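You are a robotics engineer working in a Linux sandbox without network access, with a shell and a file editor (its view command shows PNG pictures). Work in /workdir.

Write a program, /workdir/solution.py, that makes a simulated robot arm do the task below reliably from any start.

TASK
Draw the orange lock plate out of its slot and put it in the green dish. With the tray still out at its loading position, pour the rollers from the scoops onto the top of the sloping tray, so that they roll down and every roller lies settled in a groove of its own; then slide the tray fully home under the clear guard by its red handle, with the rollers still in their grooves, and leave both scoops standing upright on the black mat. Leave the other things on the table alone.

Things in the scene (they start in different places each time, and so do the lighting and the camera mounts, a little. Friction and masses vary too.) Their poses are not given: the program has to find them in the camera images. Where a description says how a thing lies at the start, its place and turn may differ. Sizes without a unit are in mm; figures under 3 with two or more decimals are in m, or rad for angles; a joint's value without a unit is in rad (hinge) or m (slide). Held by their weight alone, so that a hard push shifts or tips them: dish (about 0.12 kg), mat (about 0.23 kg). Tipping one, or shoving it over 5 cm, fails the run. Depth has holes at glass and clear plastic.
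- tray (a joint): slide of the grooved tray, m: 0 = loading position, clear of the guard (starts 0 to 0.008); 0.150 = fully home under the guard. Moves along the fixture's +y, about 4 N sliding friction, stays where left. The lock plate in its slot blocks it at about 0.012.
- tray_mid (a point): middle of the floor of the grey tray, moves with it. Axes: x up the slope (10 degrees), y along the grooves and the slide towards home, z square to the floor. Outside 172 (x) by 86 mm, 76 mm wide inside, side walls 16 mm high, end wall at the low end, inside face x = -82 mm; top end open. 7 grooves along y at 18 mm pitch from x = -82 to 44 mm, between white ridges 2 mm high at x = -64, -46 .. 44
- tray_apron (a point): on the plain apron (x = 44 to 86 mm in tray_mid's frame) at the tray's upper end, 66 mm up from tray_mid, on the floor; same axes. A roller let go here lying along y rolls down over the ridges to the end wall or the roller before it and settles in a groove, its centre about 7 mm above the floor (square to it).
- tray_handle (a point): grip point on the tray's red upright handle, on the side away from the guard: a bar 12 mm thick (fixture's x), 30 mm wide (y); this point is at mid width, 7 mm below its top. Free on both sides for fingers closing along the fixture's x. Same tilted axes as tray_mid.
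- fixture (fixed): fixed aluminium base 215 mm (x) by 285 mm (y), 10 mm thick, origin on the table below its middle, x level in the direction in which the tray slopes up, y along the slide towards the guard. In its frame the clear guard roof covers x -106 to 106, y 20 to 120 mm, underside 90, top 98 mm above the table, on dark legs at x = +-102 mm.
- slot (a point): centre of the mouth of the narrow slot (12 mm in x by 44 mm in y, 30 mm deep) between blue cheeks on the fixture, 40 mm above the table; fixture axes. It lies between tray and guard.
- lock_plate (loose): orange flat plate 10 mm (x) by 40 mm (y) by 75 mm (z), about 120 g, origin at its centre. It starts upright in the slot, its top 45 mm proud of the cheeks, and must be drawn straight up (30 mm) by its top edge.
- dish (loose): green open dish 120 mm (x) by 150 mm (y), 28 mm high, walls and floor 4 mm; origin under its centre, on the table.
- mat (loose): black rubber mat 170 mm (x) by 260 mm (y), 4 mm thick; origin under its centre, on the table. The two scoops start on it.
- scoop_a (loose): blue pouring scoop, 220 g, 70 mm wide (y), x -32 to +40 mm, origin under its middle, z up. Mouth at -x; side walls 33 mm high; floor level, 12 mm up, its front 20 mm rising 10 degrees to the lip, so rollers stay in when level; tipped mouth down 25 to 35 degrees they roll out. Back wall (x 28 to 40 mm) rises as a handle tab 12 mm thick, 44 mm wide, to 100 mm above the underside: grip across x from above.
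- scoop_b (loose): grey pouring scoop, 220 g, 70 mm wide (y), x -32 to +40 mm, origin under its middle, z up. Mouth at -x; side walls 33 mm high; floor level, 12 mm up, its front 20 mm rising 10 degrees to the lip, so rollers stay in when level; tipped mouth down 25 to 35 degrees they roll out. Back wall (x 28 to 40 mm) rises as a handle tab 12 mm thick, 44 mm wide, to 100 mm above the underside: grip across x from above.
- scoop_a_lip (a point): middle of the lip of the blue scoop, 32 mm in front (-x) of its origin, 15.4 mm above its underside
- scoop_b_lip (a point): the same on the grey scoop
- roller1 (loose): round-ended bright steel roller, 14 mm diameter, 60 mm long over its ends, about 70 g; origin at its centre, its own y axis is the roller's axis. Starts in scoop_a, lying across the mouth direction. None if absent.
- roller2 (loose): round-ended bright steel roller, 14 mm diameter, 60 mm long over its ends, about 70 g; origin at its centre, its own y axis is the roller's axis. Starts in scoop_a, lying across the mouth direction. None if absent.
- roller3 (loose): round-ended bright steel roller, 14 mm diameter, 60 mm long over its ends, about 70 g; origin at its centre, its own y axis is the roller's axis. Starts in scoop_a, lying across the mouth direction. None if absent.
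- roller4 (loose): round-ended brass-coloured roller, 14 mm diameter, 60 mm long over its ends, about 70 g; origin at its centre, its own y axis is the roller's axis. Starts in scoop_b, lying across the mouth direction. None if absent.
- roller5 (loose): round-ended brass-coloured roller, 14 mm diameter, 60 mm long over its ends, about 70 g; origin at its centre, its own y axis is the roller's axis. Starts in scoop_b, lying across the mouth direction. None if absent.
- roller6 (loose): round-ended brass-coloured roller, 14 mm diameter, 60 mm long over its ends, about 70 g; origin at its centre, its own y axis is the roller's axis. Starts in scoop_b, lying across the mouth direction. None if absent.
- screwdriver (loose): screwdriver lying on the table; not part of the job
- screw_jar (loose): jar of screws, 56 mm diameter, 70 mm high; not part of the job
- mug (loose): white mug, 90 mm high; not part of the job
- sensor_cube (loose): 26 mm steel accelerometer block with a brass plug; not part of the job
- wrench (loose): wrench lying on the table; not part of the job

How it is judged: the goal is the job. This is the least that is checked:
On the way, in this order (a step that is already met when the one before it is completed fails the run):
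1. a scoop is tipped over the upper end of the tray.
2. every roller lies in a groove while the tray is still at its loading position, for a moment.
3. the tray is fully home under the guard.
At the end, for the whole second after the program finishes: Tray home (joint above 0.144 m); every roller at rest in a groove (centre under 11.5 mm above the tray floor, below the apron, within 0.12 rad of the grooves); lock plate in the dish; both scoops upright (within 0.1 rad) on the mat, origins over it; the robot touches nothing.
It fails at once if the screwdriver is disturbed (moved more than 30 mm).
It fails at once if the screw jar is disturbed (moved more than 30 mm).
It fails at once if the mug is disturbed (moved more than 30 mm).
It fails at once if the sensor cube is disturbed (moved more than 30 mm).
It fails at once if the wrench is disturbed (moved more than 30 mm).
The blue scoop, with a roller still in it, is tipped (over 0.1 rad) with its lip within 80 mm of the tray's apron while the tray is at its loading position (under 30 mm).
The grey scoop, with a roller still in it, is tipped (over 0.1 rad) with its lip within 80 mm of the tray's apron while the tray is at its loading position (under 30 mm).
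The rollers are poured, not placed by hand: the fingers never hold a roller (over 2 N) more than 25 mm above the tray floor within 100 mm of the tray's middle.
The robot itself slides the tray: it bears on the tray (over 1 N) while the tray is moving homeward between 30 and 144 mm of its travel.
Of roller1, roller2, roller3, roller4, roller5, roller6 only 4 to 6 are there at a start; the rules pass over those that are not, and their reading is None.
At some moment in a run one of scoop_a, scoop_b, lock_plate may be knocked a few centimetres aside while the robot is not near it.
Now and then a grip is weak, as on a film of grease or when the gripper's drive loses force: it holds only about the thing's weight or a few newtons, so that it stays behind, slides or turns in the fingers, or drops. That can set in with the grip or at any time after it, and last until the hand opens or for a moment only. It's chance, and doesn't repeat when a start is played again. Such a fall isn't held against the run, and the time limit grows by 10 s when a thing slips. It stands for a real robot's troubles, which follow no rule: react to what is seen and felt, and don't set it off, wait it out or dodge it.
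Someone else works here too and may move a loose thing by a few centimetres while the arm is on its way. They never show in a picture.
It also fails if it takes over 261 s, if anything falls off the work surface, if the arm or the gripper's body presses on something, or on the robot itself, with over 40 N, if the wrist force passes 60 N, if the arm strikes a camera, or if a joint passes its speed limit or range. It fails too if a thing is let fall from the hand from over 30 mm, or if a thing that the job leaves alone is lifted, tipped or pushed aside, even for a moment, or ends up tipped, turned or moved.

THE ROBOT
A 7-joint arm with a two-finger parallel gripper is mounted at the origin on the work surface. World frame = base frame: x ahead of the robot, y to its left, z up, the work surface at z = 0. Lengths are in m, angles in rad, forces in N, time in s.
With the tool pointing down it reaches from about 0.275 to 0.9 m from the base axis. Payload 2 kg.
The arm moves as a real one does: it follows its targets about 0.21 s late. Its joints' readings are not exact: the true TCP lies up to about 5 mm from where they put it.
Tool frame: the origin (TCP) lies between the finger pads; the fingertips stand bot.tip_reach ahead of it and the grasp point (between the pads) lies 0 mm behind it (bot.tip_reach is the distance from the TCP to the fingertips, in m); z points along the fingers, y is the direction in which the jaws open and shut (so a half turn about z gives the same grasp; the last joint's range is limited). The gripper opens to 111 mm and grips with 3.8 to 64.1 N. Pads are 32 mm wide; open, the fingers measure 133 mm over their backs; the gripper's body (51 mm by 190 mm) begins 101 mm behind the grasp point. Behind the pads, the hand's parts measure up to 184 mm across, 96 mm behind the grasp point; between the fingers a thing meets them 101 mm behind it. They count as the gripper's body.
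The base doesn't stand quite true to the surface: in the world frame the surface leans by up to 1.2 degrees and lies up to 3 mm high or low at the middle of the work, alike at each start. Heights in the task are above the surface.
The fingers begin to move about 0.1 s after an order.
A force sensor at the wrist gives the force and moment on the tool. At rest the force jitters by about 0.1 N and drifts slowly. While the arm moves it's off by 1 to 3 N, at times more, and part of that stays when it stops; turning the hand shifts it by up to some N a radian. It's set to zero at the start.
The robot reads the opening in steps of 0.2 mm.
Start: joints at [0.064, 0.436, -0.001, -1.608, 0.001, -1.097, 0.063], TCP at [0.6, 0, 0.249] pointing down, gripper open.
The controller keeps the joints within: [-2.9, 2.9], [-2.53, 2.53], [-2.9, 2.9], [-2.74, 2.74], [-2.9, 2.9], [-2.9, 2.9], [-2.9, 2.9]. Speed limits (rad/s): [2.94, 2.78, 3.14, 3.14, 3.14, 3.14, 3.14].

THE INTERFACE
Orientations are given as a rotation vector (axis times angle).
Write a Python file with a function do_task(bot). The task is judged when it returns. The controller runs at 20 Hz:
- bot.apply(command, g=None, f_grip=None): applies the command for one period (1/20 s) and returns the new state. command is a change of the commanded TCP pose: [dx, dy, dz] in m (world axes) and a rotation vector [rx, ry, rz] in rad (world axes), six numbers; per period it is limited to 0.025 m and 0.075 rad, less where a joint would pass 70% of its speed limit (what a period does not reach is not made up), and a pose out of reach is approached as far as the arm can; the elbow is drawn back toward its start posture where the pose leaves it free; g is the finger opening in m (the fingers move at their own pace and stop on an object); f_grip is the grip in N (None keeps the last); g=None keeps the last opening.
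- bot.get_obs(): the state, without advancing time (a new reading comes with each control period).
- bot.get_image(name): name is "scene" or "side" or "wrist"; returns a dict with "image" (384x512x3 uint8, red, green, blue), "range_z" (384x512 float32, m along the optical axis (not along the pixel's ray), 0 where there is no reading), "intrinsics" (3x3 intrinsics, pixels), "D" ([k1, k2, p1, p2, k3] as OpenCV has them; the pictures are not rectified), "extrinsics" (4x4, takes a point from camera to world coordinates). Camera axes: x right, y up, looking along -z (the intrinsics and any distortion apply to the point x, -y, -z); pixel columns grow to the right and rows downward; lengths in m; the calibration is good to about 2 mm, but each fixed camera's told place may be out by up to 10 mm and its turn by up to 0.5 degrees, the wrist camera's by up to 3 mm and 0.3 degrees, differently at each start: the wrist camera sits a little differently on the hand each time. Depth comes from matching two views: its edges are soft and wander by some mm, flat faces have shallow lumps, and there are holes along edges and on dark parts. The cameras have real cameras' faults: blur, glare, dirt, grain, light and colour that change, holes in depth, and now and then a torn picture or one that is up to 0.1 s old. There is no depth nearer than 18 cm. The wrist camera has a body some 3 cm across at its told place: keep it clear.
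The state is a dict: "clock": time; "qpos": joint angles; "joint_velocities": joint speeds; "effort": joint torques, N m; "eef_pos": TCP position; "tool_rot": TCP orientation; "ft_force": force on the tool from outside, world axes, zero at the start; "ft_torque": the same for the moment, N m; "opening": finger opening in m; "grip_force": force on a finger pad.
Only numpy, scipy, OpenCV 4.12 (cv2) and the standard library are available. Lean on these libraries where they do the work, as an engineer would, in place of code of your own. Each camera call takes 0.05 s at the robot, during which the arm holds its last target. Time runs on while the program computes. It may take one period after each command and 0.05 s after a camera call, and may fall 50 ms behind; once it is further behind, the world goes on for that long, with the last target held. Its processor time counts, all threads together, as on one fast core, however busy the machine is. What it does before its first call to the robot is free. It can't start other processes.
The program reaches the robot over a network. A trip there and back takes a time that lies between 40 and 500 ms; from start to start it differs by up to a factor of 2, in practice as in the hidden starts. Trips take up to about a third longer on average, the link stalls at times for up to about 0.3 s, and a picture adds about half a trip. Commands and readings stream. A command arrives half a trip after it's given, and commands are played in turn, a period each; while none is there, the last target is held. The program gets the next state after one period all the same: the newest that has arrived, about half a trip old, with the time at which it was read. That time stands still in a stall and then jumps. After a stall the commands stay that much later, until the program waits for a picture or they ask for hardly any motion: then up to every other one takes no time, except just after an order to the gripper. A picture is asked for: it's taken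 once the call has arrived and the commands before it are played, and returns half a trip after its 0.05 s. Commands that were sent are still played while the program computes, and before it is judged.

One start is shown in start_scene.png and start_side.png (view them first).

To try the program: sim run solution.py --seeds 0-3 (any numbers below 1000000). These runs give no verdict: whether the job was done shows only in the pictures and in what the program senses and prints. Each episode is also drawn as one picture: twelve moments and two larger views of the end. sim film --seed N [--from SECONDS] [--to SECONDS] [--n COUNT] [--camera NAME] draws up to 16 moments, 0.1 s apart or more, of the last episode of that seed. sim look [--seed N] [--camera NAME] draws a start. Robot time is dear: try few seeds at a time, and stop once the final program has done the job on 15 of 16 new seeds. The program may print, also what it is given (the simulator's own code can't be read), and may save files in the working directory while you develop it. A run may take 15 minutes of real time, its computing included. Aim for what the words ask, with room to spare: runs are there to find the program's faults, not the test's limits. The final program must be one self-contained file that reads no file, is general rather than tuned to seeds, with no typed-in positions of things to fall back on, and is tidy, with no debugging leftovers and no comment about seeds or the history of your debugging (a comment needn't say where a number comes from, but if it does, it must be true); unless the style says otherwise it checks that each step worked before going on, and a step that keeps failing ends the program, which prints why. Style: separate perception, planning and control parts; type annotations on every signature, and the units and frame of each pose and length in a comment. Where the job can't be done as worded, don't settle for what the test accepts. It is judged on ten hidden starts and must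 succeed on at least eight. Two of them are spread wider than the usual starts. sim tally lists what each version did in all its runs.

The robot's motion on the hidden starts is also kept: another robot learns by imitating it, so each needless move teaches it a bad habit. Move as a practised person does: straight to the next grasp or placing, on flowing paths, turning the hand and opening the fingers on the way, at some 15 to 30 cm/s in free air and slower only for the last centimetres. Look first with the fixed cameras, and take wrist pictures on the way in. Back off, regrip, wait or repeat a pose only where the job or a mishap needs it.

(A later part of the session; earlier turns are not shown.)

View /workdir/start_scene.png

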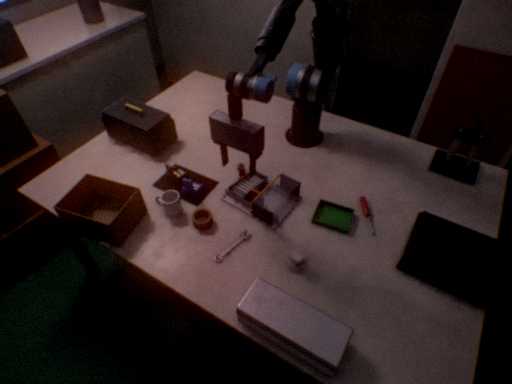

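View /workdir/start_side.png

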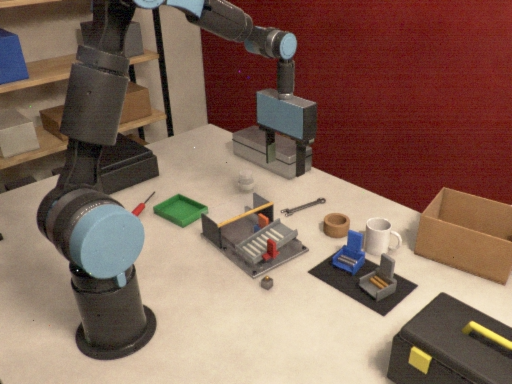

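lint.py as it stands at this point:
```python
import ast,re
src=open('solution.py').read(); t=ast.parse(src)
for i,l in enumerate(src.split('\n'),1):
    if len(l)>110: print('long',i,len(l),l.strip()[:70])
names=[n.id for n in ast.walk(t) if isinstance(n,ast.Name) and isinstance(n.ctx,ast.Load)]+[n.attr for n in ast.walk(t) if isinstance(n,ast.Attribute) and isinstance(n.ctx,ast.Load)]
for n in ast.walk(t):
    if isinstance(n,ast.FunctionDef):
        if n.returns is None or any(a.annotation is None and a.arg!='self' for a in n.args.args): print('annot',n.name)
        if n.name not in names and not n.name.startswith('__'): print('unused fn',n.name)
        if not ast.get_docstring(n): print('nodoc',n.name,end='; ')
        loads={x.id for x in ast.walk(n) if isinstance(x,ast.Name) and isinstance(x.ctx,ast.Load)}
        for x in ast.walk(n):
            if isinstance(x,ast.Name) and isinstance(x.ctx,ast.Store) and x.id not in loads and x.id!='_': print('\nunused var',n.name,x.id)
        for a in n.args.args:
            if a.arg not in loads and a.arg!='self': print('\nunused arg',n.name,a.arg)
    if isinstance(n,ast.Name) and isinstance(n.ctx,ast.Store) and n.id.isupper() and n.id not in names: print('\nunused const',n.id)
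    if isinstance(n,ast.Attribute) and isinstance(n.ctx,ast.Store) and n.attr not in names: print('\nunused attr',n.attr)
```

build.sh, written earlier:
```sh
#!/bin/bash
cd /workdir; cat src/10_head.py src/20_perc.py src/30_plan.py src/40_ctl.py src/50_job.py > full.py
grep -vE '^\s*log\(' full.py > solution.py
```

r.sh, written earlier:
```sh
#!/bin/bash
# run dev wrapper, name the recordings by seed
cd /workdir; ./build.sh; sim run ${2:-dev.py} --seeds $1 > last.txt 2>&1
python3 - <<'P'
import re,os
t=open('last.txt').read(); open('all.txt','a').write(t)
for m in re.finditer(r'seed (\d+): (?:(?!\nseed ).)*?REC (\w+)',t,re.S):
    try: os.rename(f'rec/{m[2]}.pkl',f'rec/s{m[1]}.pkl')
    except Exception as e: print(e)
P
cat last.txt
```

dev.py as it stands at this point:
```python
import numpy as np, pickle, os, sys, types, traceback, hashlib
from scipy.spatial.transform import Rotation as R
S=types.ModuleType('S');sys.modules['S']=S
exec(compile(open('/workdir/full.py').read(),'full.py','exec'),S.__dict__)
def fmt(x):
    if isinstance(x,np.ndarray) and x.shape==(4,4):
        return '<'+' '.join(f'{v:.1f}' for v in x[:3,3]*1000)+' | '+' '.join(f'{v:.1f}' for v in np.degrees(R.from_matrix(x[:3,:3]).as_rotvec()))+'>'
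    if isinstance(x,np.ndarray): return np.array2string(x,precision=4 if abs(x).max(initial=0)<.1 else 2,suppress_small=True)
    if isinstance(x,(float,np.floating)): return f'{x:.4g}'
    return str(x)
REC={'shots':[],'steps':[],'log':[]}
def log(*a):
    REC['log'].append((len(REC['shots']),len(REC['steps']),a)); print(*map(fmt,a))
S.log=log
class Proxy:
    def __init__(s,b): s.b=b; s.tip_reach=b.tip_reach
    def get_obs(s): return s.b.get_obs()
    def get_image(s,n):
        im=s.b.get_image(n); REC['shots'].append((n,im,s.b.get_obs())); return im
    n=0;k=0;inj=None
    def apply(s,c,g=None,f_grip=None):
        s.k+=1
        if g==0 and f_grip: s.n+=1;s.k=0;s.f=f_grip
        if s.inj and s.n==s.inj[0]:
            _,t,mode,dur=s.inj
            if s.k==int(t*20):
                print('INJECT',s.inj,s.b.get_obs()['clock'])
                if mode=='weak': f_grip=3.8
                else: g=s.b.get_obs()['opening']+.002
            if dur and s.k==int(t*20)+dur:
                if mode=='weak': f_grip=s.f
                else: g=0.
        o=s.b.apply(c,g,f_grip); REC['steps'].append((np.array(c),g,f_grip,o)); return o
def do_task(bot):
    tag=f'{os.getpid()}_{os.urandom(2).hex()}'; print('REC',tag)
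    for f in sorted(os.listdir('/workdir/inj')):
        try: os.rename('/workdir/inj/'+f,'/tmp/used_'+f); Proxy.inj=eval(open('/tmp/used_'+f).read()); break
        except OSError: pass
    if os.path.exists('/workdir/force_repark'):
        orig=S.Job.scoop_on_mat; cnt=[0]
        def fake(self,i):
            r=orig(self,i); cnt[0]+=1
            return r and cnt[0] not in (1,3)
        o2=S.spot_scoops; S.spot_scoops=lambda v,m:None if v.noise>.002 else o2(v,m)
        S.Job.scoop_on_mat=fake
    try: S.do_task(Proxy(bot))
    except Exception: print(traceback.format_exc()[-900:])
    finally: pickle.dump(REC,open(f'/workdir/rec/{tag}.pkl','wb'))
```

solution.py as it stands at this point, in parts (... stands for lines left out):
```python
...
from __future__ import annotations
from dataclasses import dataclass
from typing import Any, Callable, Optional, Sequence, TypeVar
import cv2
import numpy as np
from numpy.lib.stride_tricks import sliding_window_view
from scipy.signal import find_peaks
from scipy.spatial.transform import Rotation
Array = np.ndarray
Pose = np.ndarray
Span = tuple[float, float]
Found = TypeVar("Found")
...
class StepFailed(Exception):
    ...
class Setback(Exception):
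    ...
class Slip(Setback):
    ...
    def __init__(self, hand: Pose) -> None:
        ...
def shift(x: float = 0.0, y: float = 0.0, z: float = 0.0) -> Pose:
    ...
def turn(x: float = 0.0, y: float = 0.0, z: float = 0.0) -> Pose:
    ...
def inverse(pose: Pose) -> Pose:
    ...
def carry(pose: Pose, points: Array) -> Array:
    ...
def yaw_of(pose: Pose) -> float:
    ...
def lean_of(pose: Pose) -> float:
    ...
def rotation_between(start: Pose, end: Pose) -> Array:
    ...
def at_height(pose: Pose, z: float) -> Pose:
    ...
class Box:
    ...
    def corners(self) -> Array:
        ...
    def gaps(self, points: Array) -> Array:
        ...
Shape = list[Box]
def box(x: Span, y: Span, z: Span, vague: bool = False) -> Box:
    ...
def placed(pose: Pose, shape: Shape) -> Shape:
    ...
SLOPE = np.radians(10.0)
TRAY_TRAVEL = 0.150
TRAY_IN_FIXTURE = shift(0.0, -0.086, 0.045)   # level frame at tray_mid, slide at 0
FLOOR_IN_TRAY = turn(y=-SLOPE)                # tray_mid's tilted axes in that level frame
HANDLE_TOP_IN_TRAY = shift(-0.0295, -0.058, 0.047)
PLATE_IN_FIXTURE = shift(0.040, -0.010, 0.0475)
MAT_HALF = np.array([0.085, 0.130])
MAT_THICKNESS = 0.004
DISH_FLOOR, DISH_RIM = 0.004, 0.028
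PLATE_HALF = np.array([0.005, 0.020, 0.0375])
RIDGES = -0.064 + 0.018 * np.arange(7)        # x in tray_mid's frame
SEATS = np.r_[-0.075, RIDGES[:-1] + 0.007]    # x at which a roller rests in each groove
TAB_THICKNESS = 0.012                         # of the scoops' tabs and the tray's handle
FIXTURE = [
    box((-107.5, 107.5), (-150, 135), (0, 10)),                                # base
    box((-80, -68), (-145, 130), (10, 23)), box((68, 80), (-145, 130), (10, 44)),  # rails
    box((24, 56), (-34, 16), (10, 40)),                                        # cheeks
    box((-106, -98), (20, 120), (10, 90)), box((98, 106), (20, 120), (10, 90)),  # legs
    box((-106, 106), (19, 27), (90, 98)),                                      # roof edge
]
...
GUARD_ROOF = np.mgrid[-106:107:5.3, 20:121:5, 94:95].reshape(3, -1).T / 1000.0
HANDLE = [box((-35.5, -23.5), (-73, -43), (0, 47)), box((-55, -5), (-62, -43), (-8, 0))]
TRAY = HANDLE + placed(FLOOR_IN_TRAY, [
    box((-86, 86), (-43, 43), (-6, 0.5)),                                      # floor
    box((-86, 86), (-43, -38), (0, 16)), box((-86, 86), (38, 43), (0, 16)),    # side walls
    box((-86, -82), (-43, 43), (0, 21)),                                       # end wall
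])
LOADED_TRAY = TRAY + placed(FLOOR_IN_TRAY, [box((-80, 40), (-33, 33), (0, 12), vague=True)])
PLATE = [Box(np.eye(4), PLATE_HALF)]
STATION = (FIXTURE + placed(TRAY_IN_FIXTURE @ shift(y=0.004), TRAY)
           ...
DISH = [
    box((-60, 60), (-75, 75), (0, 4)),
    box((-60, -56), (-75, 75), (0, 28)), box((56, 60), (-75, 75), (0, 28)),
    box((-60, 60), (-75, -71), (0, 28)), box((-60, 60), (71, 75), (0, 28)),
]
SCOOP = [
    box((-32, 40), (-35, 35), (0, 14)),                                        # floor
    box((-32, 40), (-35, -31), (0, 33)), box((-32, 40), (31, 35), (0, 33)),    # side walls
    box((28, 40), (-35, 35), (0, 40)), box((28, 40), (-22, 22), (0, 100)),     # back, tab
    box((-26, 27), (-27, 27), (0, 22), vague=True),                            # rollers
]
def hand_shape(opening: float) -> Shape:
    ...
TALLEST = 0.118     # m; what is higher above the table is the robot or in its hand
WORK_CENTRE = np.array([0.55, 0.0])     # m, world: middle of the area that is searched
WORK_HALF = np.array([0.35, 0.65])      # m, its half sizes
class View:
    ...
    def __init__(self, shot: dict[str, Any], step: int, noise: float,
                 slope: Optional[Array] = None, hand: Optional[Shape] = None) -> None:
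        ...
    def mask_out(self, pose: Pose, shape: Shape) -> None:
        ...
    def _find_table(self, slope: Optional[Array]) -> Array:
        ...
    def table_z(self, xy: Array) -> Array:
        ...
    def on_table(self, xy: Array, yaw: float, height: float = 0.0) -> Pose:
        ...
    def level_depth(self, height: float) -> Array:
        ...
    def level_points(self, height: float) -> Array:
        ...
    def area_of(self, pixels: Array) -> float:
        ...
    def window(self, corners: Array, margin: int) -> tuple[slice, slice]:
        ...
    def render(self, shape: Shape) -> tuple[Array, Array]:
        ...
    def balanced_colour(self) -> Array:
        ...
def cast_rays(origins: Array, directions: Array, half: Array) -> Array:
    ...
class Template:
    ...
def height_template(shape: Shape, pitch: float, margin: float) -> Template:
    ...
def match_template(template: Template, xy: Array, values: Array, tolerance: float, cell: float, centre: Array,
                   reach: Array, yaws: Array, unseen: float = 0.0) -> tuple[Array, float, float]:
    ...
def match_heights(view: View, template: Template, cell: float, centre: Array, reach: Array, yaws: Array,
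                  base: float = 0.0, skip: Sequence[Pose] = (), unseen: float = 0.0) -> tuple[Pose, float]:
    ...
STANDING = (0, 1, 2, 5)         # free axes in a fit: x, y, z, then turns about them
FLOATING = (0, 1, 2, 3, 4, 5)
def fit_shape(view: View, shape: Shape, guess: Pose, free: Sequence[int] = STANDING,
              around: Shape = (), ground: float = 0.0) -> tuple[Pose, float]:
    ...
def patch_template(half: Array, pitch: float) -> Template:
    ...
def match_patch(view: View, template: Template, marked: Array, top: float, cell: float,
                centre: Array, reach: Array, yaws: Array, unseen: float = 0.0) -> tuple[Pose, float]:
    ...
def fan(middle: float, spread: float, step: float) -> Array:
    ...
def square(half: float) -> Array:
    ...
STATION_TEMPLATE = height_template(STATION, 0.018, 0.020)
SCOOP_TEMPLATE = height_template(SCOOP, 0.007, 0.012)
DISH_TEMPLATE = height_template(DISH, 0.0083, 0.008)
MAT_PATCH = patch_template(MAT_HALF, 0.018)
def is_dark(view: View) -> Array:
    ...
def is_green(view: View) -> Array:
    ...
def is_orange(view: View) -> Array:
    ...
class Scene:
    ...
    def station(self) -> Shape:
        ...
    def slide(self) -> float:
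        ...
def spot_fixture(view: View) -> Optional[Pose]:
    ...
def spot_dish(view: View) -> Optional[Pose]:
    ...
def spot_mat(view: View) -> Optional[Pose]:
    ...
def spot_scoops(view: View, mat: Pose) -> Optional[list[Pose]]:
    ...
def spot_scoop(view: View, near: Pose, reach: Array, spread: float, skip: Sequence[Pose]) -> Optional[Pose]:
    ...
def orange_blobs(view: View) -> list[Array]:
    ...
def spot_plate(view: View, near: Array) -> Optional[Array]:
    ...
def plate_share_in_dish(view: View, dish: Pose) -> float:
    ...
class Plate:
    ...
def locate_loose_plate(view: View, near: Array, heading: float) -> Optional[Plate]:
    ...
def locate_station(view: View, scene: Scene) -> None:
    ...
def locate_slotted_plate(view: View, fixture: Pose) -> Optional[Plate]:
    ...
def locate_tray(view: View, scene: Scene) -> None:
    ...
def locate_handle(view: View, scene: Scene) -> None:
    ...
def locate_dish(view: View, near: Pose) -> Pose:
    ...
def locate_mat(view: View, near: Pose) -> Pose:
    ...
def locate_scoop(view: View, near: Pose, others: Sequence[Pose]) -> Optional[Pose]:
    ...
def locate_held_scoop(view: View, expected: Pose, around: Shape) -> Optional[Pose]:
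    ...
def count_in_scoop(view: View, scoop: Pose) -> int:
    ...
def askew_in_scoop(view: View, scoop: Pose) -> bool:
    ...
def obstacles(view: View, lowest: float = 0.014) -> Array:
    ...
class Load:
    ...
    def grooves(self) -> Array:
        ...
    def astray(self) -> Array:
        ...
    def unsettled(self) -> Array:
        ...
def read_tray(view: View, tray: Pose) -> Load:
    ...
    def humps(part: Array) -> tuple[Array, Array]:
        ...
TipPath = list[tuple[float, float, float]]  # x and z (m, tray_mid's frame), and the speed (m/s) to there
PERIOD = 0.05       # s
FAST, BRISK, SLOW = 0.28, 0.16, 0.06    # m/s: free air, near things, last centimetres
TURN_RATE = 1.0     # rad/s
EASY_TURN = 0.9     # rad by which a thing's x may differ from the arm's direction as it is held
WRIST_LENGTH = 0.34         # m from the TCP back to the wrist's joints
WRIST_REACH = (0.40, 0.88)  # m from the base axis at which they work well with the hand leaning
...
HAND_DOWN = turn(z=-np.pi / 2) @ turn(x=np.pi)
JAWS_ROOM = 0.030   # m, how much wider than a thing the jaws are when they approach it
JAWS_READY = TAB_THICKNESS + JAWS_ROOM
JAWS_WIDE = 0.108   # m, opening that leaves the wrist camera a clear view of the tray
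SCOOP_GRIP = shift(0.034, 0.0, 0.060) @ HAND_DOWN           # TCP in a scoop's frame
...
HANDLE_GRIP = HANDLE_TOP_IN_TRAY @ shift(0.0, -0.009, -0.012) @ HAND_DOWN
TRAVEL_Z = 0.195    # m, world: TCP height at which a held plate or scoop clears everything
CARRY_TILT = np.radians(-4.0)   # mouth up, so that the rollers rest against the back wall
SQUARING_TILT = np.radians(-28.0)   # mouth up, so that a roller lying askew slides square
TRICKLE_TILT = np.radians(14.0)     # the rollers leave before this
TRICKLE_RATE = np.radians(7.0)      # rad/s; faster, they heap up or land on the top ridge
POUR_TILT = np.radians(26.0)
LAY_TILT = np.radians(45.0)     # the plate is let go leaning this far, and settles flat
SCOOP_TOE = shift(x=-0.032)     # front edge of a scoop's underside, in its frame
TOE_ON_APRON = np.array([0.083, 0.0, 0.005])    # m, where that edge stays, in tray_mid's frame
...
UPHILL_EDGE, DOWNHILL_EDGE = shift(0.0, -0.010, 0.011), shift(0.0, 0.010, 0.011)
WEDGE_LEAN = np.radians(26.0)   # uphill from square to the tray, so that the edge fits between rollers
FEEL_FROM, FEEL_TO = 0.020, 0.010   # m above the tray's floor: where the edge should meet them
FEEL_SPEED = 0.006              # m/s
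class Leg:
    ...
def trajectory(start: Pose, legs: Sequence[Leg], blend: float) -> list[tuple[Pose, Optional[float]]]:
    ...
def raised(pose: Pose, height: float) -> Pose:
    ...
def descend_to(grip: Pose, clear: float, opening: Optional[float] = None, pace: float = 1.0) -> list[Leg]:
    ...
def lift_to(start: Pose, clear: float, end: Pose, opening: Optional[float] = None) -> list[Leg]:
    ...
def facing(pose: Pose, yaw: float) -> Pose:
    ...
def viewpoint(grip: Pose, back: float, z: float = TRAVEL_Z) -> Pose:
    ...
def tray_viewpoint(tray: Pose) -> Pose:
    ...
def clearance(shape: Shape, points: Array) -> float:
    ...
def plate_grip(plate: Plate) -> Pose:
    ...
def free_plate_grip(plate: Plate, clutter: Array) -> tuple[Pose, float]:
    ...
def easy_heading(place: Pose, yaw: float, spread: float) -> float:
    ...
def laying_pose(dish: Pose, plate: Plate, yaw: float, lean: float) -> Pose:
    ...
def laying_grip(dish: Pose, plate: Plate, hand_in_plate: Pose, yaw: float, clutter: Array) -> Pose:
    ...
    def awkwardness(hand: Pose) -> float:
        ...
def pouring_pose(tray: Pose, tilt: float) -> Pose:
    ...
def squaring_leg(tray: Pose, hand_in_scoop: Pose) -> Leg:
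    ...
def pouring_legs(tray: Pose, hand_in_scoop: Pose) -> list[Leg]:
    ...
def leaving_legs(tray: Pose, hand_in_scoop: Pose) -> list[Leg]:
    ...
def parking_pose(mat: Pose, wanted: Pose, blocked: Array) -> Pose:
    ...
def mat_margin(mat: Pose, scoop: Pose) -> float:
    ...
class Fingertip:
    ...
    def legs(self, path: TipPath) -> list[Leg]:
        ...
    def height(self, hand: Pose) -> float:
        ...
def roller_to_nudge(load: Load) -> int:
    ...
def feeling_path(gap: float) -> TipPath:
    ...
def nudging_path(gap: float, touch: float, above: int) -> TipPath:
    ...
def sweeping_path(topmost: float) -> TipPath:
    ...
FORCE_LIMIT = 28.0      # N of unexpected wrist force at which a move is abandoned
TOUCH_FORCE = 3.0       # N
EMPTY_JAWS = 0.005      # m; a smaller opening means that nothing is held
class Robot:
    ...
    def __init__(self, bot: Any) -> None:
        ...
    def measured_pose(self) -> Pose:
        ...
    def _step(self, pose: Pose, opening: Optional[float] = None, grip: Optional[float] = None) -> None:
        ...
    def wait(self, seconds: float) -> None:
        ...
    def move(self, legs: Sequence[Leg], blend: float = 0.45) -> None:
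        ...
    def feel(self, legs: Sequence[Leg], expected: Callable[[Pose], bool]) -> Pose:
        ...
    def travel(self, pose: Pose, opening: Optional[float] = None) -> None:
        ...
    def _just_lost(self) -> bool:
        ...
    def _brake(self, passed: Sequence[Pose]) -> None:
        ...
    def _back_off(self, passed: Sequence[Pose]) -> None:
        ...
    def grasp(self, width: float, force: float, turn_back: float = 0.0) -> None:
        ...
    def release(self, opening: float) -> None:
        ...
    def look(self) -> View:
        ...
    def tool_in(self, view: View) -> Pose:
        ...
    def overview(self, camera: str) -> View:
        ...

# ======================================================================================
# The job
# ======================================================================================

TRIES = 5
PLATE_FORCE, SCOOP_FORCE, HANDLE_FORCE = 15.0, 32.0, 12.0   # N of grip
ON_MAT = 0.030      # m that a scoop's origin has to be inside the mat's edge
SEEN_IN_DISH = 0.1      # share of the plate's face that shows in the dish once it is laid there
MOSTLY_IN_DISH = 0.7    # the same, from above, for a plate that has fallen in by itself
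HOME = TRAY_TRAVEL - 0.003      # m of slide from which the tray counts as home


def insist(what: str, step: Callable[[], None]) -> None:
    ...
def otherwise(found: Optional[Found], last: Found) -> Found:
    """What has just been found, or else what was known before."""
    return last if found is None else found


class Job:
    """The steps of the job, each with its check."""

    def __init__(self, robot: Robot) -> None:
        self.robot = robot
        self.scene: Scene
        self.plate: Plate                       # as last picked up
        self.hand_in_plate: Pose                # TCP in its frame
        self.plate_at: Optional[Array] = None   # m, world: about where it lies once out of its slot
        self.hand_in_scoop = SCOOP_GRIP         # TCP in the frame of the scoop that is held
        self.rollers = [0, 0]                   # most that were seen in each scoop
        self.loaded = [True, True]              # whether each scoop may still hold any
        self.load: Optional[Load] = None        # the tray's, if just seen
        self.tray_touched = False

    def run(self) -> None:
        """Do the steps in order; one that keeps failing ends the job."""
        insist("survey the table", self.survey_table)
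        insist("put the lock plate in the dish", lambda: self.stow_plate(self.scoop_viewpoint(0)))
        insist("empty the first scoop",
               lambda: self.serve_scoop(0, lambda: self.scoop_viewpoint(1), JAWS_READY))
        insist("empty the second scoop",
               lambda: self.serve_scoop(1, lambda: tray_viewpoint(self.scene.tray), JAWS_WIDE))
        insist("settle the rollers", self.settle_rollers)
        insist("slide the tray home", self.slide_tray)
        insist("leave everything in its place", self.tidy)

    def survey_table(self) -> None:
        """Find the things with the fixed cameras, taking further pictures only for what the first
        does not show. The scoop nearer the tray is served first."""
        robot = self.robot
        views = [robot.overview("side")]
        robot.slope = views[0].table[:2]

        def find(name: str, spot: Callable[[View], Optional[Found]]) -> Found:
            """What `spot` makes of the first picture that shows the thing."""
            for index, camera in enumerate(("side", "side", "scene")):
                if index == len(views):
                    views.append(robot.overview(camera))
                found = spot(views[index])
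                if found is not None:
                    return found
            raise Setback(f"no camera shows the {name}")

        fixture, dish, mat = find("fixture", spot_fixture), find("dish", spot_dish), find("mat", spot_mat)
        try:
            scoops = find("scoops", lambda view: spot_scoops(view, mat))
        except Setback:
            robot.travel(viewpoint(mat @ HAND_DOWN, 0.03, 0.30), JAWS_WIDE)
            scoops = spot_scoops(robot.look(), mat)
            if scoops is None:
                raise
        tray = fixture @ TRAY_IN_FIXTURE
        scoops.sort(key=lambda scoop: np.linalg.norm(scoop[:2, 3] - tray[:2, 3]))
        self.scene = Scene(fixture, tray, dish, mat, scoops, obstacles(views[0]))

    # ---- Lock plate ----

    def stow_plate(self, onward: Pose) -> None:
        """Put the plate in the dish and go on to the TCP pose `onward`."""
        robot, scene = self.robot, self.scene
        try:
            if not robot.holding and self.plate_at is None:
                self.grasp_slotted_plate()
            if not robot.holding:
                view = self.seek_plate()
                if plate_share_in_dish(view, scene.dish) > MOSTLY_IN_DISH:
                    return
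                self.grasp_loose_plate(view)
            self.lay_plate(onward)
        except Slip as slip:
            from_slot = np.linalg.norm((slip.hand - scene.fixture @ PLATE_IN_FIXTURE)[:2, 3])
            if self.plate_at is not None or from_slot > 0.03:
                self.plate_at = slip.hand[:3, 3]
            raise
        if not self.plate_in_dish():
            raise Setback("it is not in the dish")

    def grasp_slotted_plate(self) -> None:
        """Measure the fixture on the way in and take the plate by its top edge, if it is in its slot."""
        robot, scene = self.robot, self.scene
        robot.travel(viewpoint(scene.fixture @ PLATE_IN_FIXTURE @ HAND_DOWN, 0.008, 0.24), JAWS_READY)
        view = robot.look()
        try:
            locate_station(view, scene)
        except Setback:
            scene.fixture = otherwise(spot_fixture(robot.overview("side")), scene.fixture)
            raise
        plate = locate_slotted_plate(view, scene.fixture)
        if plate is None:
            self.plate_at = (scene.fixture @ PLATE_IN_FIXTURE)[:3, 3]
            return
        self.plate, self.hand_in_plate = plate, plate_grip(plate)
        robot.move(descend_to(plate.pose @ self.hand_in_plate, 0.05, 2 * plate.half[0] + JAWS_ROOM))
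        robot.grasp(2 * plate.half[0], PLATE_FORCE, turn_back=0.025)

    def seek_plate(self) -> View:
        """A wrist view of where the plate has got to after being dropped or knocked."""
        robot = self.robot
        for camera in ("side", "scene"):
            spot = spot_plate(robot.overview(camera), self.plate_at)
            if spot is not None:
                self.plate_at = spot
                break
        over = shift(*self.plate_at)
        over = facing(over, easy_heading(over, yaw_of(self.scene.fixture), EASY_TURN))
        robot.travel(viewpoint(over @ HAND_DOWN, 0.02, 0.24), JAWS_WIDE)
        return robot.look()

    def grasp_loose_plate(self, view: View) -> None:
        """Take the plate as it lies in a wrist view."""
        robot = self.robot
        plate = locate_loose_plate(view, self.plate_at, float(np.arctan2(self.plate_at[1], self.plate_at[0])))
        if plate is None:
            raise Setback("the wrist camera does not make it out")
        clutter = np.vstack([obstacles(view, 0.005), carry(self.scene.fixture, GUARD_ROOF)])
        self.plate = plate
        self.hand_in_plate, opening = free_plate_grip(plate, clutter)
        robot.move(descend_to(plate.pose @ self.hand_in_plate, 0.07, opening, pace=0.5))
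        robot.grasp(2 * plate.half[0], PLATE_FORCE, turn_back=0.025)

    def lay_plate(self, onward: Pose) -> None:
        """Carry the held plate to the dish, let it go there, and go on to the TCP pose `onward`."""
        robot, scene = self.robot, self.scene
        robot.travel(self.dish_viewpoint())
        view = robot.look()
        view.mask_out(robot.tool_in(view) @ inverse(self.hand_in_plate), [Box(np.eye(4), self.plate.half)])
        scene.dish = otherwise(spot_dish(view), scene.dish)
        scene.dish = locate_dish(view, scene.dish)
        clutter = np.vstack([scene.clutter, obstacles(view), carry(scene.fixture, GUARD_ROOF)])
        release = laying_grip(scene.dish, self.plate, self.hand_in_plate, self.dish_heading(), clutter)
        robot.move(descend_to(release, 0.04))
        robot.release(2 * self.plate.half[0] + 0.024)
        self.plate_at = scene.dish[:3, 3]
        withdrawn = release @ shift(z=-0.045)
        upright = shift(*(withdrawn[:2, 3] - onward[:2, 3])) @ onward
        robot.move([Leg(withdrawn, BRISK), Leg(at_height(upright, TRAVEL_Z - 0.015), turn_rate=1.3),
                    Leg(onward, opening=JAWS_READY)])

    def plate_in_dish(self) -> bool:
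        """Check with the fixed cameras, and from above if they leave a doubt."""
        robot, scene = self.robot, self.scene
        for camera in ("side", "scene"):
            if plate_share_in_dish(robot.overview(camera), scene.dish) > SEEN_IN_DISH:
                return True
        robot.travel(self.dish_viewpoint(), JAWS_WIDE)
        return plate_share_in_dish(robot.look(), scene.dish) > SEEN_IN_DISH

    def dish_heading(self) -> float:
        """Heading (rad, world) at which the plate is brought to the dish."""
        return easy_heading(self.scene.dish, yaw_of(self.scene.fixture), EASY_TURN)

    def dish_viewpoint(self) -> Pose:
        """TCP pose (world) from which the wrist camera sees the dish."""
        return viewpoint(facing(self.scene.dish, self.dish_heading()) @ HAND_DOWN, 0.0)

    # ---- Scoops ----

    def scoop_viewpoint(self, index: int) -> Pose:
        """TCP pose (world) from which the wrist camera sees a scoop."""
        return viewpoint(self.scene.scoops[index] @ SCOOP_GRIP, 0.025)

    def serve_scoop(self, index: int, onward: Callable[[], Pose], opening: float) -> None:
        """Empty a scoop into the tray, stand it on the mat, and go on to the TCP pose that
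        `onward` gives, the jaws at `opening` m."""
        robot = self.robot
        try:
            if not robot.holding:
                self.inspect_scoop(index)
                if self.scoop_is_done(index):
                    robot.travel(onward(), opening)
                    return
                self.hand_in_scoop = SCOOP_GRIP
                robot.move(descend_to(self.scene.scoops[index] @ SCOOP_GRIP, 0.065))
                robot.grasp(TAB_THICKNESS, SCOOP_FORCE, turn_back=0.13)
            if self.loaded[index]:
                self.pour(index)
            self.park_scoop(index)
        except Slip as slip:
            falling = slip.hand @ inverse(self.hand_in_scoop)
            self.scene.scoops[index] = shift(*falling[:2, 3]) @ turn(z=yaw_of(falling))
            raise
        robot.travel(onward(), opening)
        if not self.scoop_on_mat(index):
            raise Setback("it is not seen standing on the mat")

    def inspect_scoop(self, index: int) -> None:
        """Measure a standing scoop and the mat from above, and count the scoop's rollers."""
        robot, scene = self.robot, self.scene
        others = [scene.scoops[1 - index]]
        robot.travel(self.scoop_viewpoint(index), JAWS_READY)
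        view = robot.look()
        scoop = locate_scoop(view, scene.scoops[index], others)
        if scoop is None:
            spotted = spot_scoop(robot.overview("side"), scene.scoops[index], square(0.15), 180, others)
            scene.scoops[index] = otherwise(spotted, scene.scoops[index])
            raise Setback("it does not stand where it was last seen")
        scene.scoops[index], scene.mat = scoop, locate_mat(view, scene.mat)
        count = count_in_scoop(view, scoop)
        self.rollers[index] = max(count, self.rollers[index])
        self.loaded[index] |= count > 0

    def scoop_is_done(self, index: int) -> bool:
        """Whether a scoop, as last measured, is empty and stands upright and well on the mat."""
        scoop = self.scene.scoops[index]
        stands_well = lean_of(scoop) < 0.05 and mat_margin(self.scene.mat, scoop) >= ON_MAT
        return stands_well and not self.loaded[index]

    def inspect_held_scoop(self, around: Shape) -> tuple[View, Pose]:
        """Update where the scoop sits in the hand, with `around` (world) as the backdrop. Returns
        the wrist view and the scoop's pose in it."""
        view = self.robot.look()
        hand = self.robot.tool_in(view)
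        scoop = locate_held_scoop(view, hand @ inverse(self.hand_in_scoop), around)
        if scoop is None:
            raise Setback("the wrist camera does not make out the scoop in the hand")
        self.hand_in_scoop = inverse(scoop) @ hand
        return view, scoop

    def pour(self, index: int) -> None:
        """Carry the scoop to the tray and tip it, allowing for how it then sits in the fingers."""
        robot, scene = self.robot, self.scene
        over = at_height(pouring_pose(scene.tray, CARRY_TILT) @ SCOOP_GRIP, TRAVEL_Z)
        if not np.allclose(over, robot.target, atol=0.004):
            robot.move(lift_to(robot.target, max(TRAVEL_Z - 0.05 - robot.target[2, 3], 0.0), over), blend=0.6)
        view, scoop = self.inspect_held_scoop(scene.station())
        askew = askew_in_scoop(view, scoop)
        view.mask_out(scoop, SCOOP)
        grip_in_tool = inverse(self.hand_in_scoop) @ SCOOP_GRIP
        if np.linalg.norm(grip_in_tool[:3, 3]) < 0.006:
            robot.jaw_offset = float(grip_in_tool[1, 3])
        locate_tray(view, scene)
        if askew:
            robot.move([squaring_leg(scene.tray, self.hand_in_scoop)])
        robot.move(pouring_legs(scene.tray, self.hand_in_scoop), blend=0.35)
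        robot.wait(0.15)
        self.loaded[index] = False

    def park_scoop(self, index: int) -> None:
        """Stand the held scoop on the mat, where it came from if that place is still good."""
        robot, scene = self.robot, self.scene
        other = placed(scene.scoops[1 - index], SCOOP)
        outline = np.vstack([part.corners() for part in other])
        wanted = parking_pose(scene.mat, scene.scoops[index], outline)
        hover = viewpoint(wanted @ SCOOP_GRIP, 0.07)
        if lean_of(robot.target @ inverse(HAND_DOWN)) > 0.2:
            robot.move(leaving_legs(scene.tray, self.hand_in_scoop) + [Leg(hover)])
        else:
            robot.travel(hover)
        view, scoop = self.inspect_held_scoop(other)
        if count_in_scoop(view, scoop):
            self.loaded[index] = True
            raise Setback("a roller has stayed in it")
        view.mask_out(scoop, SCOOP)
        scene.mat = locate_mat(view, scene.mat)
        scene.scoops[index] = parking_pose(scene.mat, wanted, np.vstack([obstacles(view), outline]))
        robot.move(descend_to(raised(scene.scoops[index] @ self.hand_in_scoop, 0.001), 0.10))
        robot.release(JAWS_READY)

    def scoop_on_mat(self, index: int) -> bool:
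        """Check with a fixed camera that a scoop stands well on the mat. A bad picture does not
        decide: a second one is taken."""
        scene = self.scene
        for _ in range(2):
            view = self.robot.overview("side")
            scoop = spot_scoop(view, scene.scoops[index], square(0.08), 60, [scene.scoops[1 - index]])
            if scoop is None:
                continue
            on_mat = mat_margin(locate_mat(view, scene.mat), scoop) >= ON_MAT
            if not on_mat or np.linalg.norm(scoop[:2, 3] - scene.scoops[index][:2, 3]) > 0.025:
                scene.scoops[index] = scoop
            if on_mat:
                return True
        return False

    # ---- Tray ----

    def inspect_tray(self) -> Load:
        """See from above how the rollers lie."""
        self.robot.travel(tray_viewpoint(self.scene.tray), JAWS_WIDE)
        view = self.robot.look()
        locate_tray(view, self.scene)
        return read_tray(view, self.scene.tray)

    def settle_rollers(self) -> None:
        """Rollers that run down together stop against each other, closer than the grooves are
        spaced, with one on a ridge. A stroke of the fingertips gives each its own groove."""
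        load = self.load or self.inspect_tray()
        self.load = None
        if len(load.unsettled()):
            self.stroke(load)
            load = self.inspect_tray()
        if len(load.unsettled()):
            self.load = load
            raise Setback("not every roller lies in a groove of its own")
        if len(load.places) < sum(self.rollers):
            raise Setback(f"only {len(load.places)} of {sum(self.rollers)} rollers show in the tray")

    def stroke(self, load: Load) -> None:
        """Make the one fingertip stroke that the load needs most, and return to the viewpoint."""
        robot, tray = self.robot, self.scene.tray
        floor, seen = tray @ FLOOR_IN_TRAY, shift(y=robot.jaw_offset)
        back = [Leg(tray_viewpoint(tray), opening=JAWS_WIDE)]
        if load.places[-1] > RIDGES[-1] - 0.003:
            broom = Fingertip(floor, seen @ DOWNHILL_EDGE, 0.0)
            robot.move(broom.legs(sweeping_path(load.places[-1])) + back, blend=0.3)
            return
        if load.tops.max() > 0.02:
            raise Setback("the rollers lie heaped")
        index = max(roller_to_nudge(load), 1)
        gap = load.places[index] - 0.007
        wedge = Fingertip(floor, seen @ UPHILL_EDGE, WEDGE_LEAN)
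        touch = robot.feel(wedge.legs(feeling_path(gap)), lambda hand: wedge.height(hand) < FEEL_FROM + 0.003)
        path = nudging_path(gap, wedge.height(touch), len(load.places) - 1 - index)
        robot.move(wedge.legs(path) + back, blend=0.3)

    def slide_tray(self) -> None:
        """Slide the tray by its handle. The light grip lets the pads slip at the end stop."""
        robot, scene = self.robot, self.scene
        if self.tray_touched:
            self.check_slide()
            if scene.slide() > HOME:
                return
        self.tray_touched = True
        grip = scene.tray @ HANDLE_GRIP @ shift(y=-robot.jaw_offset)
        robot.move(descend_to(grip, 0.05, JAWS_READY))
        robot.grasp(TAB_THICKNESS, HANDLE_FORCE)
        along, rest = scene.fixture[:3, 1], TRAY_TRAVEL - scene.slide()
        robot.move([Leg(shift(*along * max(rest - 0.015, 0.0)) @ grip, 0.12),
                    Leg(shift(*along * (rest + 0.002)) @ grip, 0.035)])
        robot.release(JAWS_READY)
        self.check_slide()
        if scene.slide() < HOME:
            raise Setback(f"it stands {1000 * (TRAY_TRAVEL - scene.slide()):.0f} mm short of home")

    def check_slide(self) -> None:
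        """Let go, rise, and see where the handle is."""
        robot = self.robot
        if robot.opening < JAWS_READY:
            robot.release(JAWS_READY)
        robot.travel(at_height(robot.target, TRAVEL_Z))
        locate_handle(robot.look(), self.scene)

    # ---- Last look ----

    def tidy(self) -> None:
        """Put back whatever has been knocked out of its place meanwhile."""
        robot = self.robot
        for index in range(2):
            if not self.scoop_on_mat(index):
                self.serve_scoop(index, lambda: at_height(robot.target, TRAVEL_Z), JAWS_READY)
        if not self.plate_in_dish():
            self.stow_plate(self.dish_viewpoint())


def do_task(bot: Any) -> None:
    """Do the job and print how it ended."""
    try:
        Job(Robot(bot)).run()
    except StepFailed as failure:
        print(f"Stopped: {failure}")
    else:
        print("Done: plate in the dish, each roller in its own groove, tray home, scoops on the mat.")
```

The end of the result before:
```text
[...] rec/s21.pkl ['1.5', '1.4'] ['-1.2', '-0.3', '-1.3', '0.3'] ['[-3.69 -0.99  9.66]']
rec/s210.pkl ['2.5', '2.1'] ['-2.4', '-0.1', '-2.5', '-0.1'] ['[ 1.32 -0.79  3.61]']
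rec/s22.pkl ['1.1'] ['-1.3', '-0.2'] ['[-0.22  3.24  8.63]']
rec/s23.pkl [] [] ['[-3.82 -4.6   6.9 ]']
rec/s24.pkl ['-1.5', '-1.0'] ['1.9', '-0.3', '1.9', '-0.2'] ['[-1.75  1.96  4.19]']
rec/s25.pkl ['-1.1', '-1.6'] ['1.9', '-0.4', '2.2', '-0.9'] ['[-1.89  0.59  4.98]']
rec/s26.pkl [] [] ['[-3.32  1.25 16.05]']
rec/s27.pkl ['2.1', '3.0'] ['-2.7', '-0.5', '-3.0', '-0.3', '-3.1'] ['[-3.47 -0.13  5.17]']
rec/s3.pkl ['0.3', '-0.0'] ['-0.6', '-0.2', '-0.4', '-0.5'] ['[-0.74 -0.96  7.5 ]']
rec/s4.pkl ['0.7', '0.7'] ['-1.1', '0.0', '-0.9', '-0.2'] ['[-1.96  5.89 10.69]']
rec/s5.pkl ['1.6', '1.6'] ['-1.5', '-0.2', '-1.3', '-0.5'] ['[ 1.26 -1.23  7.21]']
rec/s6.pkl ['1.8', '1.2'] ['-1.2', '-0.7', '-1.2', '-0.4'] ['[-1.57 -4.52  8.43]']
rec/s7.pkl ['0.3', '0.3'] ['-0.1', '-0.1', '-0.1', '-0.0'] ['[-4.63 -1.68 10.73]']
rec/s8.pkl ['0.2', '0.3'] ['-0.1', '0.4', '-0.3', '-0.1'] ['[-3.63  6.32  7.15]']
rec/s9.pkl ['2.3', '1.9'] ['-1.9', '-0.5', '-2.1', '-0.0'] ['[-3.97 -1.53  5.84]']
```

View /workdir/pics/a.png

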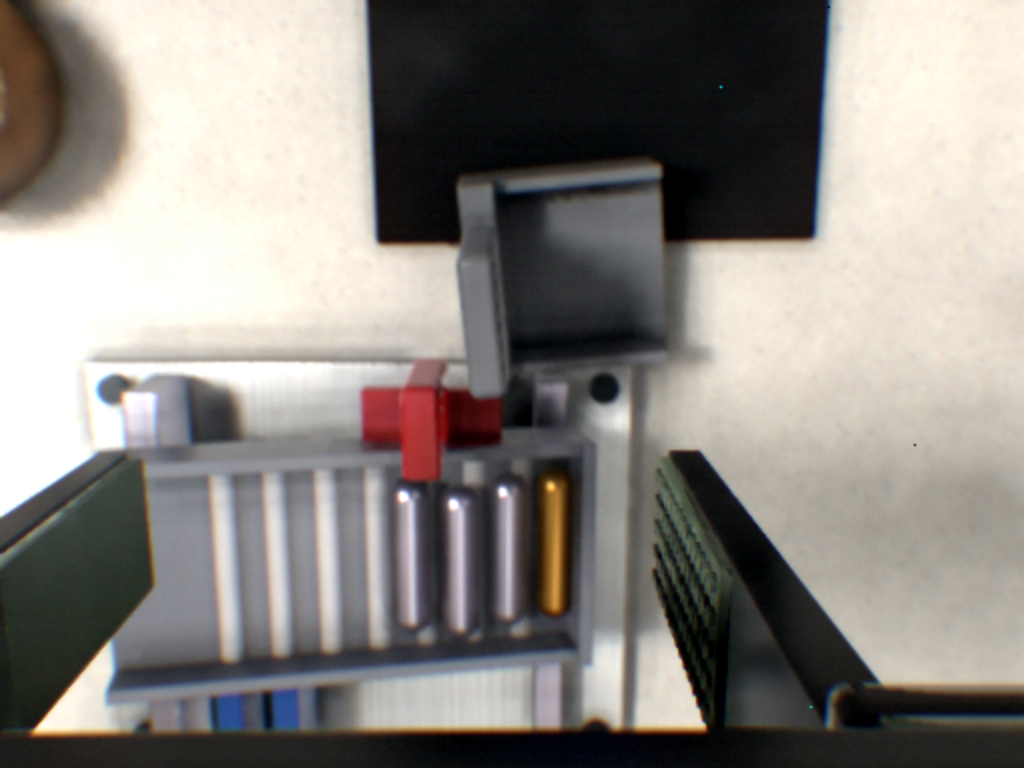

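```bash
cd /workdir && python3 - <<'P'
def sub(f,pairs):
    t=open(f).read()
    for a,b in pairs:
        assert t.count(a)==1,(f,a,t.count(a))
        t=t.replace(a,b)
    open(f,'w').write(t)
def between(f,a,b,new):
    t=open(f).read(); i=t.index(a); j=t.index(b,i); open(f,'w').write(t[:i]+new+t[j:])
J='src/50_job.py'
between(J,'    def scoop_on_mat','    # ---- Tray ----','''    def scoops_astray(self, indices: list[int], reach: float) -> list[int]:
        """Those of the scoops that a fixed camera does not show standing well on the mat, within
        `reach` m of where they were. One bad picture does not decide: a second is taken."""
        scene, astray = self.scene, list(indices)
        for _ in range(2):
            view = self.robot.overview("side")
            mat = locate_mat(view, scene.mat)
            for index in list(astray):
                scoop = spot_scoop(view, scene.scoops[index], square(reach), 60, [scene.scoops[1 - index]])
                if scoop is None:
                    continue
                log('on mat',mat_margin(mat,scoop))
                if mat_margin(mat, scoop) >= ON_MAT:
                    astray.remove(index)
                if index in astray or np.linalg.norm((scoop - scene.scoops[index])[:2, 3]) > 0.025:
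                    scene.scoops[index] = scoop
            if not astray:
                break
        return astray

    def tidy_scoops(self, onward: Callable[[], Pose]) -> None:
        """Put back an emptied scoop that has been knocked off the mat, and then go on to the TCP
        pose that `onward` gives."""
        for index in [self.scoop_in_hand] if self.robot.holding else self.scoops_astray([0, 1], 0.11):
            self.serve_scoop(index, onward, JAWS_READY)

''')
between(J,'''        for index in range(2):
            if not self.scoop_on_mat(index):''','\n\ndef do_task','''        if not self.robot.holding and self.plate_in_dish():
            return
        self.stow_plate(self.dish_viewpoint())
''')
sub(J,[
('''        if not self.scoop_on_mat(index):
            raise''','''        if self.scoops_astray([index], 0.04):
            raise'''),
("ON_MAT = 0.030 ","ON_MAT = 0.035 "),
('''                self.hand_in_scoop = SCOOP_GRIP
''','''                self.scoop_in_hand, self.hand_in_scoop = index, SCOOP_GRIP
'''),
('''        self.hand_in_scoop = SCOOP_GRIP         # TCP in the frame of the scoop that is held
''','''        self.scoop_in_hand = 0                  # which was last picked up
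        self.hand_in_scoop = SCOOP_GRIP         # TCP in its frame
'''),
('''        insist("slide the tray home", self.slide_tray)
        insist("leave everything in its place", self.tidy)
''','''        insist("keep the scoops clear of the handle",
               lambda: self.tidy_scoops(lambda: tray_viewpoint(self.scene.tray)))
        insist("slide the tray home", self.slide_tray)
        insist("leave the scoops on the mat",
               lambda: self.tidy_scoops(lambda: at_height(self.robot.target, TRAVEL_Z)))
        insist("leave the lock plate in the dish", self.tidy_plate)
'''),
('''    # ---- Last look ----

    def tidy(self) -> None:
        """Put back whatever has been knocked out of its place meanwhile."""
        robot = self.robot
        if not self.robot.holding and self.plate_in_dish():
            return
        self.stow_plate(self.dish_viewpoint())

''',''),
('''    def dish_heading(self)''','''    def tidy_plate(self) -> None:
        """Put the plate back if it has been knocked out of the dish."""
        if self.robot.holding or not self.plate_in_dish():
            self.stow_plate(self.dish_viewpoint())

    def dish_heading(self)'''),
])
t=open(J).read().replace('self.scene)\n\n\n\ndef do_task','self.scene)\n\n\ndef do_task').replace('self.scene)\n\n\ndef do_task','self.scene)\n\n\ndef do_task'); open(J,'w').write(t)
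t=open('dev.py').read(); i=t.index("    if os.path.exists('/workdir/force_repark')"); j=t.index("    try: S.do_task("); open('dev.py','w').write(t[:i]+t[j:])
P
./build.sh; python3 lint.py; tail -25 solution.py; ./r.sh 210 >/dev/null; grep -vE "^    (look|tray|grasp|grip)" last.txt
```

```text
unused fn do_task
nodoc __init__; nodoc __init__; nodoc __init__;         along, rest = scene.fixture[:3, 1], TRAY_TRAVEL - scene.slide()
        robot.move([Leg(shift(*along * max(rest - 0.015, 0.0)) @ grip, 0.12),
                    Leg(shift(*along * (rest + 0.002)) @ grip, 0.035)])
        robot.release(JAWS_READY)
        self.check_slide()
        if scene.slide() < HOME:
            raise Setback(f"it stands {1000 * (TRAY_TRAVEL - scene.slide()):.0f} mm short of home")

    def check_slide(self) -> None:
        """Let go, rise, and see where the handle is."""
        robot = self.robot
        if robot.opening < JAWS_READY:
            robot.release(JAWS_READY)
        robot.travel(at_height(robot.target, TRAVEL_Z))
        locate_handle(robot.look(), self.scene)


def do_task(bot: Any) -> None:
    """Do the job and print how it ended."""
    try:
        Job(Robot(bot)).run()
    except StepFailed as failure:
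        print(f"Stopped: {failure}")
    else:
        print("Done: plate in the dish, each roller in its own groove, tray home, scoops on the mat.")
seed 210: ran (65.96 s, 2.59 s of it while the program computed)
  peaks (forces smoothed over 0.04 s; joint_speed as a share of its limit): {'wrist_N': 22.23, 'joint_speed': 0.48}; upsets: ['dish was moved 23 mm at 7.3 s', 'scoop_b knocked at 35.3 s']
  printed:
    REC 17173_def7
    survey fixture 0.4069
    survey dish 122 [0.49 0.44 0.03]
    survey mat 0.6869
    mat 0.9619 <0.0 -5.0 0.0 | -0.0 0.0 3.0>
     spot scoop 0.5152 <-3.2 -59.9 4.0 | 0.0 -0.0 20.0>
     spot scoop 0.4945 <-8.5 66.6 4.0 | 0.0 -0.0 0.0>
    station 0.5024 0.9956 -0.008158 <569.8 139.9 1.2 | 0.0 0.3 2.9> <-0.0 -85.3 45.0 | 0.0 0.0 -0.5>
    slotted 145
    survey dish 149 [0.48 0.41 0.02]
    dish 0.757 0.9936 <480.7 425.7 2.7 | -0.1 0.3 14.7> <5.0 10.9 0.0 | 0.0 -0.0 14.7>
    lay <487.7 426.1 55.6 | -1.1 45.3 2.5>
    in dish 1678
    scoop 0.6186 0.9923 <483.2 -123.2 3.7 | 0.1 0.4 -3.4> <3.0 -6.4 -14.6 | -0.4 0.1 -4.6> <-0.4 -0.1 0.1 | -0.2 0.3 0.1>
    mat 0.939 <5.0 -0.4 -13.5 | -0.4 0.1 -0.0>
    in scoop 934 0.9117
    held 0.9919 <-2.4 0.3 -1.2 | 0.2 -0.2 0.3>
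    askew False
    held 0.9947 <-0.1 -0.0 0.1 | -0.1 0.5 0.2>
    in scoop 1868 0
    mat 0.9376 <-5.0 0.3 0.2 | -0.0 0.0 -3.0>
    park <-6.6 62.4 4.0 | -0.0 -0.0 -3.4>
    mat 0.9457 <-0.1 0.0 13.5 | 0.4 -0.2 3.0>
     spot scoop 0.4875 <-0.4 6.0 14.0 | 0.5 -0.2 0.0>
    on mat 0.06005
    scoop 0.6865 0.9559 <495.3 -251.9 2.8 | 0.2 0.3 13.8> <-0.6 -7.9 -14.2 | -0.3 0.2 -3.5> <-0.1 -0.2 0.1 | -0.3 0.2 -0.2>
    mat 0.9344 <0.0 -5.0 -0.9 | 0.1 -0.1 3.0>
    in scoop 992 3.015
    held 0.9884 <-2.6 1.0 -1.3 | 0.1 0.4 0.1>
    askew False
    held 0.9949 <-0.3 -0.1 -0.3 | -0.3 0.4 0.3>
    in scoop 1875 0
    mat 0.9358 <2.9 -40.2 0.2 | -0.0 0.0 -3.0>
    park <0.0 -23.4 4.0 | -0.0 -0.0 13.8>
    mat 0.9385 <-5.1 45.0 14.2 | 0.4 -0.1 3.0>
     spot scoop 0.4888 <1.4 5.9 13.7 | 0.4 -0.2 10.0>
    on mat 0.07013
    load [-74.5 -60.5 -46.  -33. ] [13.6  15.63 15.79 14.93] [-2.28 -1.14 -2.28  0.  ] [2 3]
    touch 14.94 12.01 [-0.61 -1.6   5.23]
    load [-74.  -57.  -38.5 -20.5] [13.67 13.68 14.   13.62] [ 0.   -3.42 -1.14  0.  ] []
    mat 0.9363 <-5.1 45.0 14.2 | 0.4 -0.1 3.0>
     spot scoop 0.34 <7.3 78.6 14.7 | 0.4 -0.2 20.0>
    on mat -0.01172
     spot scoop 0.4634 <1.4 5.9 13.8 | 0.4 -0.2 10.0>
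    on mat 0.06832
    mat 0.926 <-5.1 45.0 14.1 | 0.4 -0.1 3.0>
     spot scoop 0.3405 <0.0 -0.0 -0.1 | -0.0 -0.0 0.0>
    on mat -0.01294
    scoop 0.4292 0.9971 <497.3 -52.2 3.1 | 0.1 0.3 10.0> <-1.3 -10.9 -15.8 | -0.4 0.2 -9.0> <-0.3 -1.9 0.1 | -5.1 0.4 -0.4>
    mat 0.9182 <-5.0 50.0 0.7 | -0.0 -0.0 0.0>
    in scoop 955 0
    held 0.9968 <-2.4 0.3 -1.0 | -0.1 -0.2 0.5>
    in scoop 1869 0
    mat 0.934 <-0.0 -5.0 0.1 | -0.0 0.0 0.0>
    park <6.6 78.0 4.0 | 0.0 -0.0 9.6>
    mat 0.9543 <-0.1 0.0 13.2 | 0.4 -0.1 3.0>
     spot scoop 0.4836 <-4.0 12.9 13.8 | 0.4 -0.1 -10.0>
    on mat 0.04356
    handle 156 <-0.8 -0.1 0.0 | 0.0 0.0 -0.0> 0.1495
    mat 0.9439 <-0.1 0.0 13.7 | 0.4 -0.1 3.0>
     spot scoop 0.4569 <-4.0 12.9 14.4 | 0.4 -0.2 -10.0>
    on mat 0.04133
     spot scoop 0.4621 <-3.0 13.1 14.0 | 0.4 -0.2 -10.0>
    on mat 0.07108
    in dish 1666
    Done: plate in the dish, each roller in its own groove, tray home, scoops on the mat.
seed 210 drawn, picture: /workdir/pics/film_73_210.png
1 run
```

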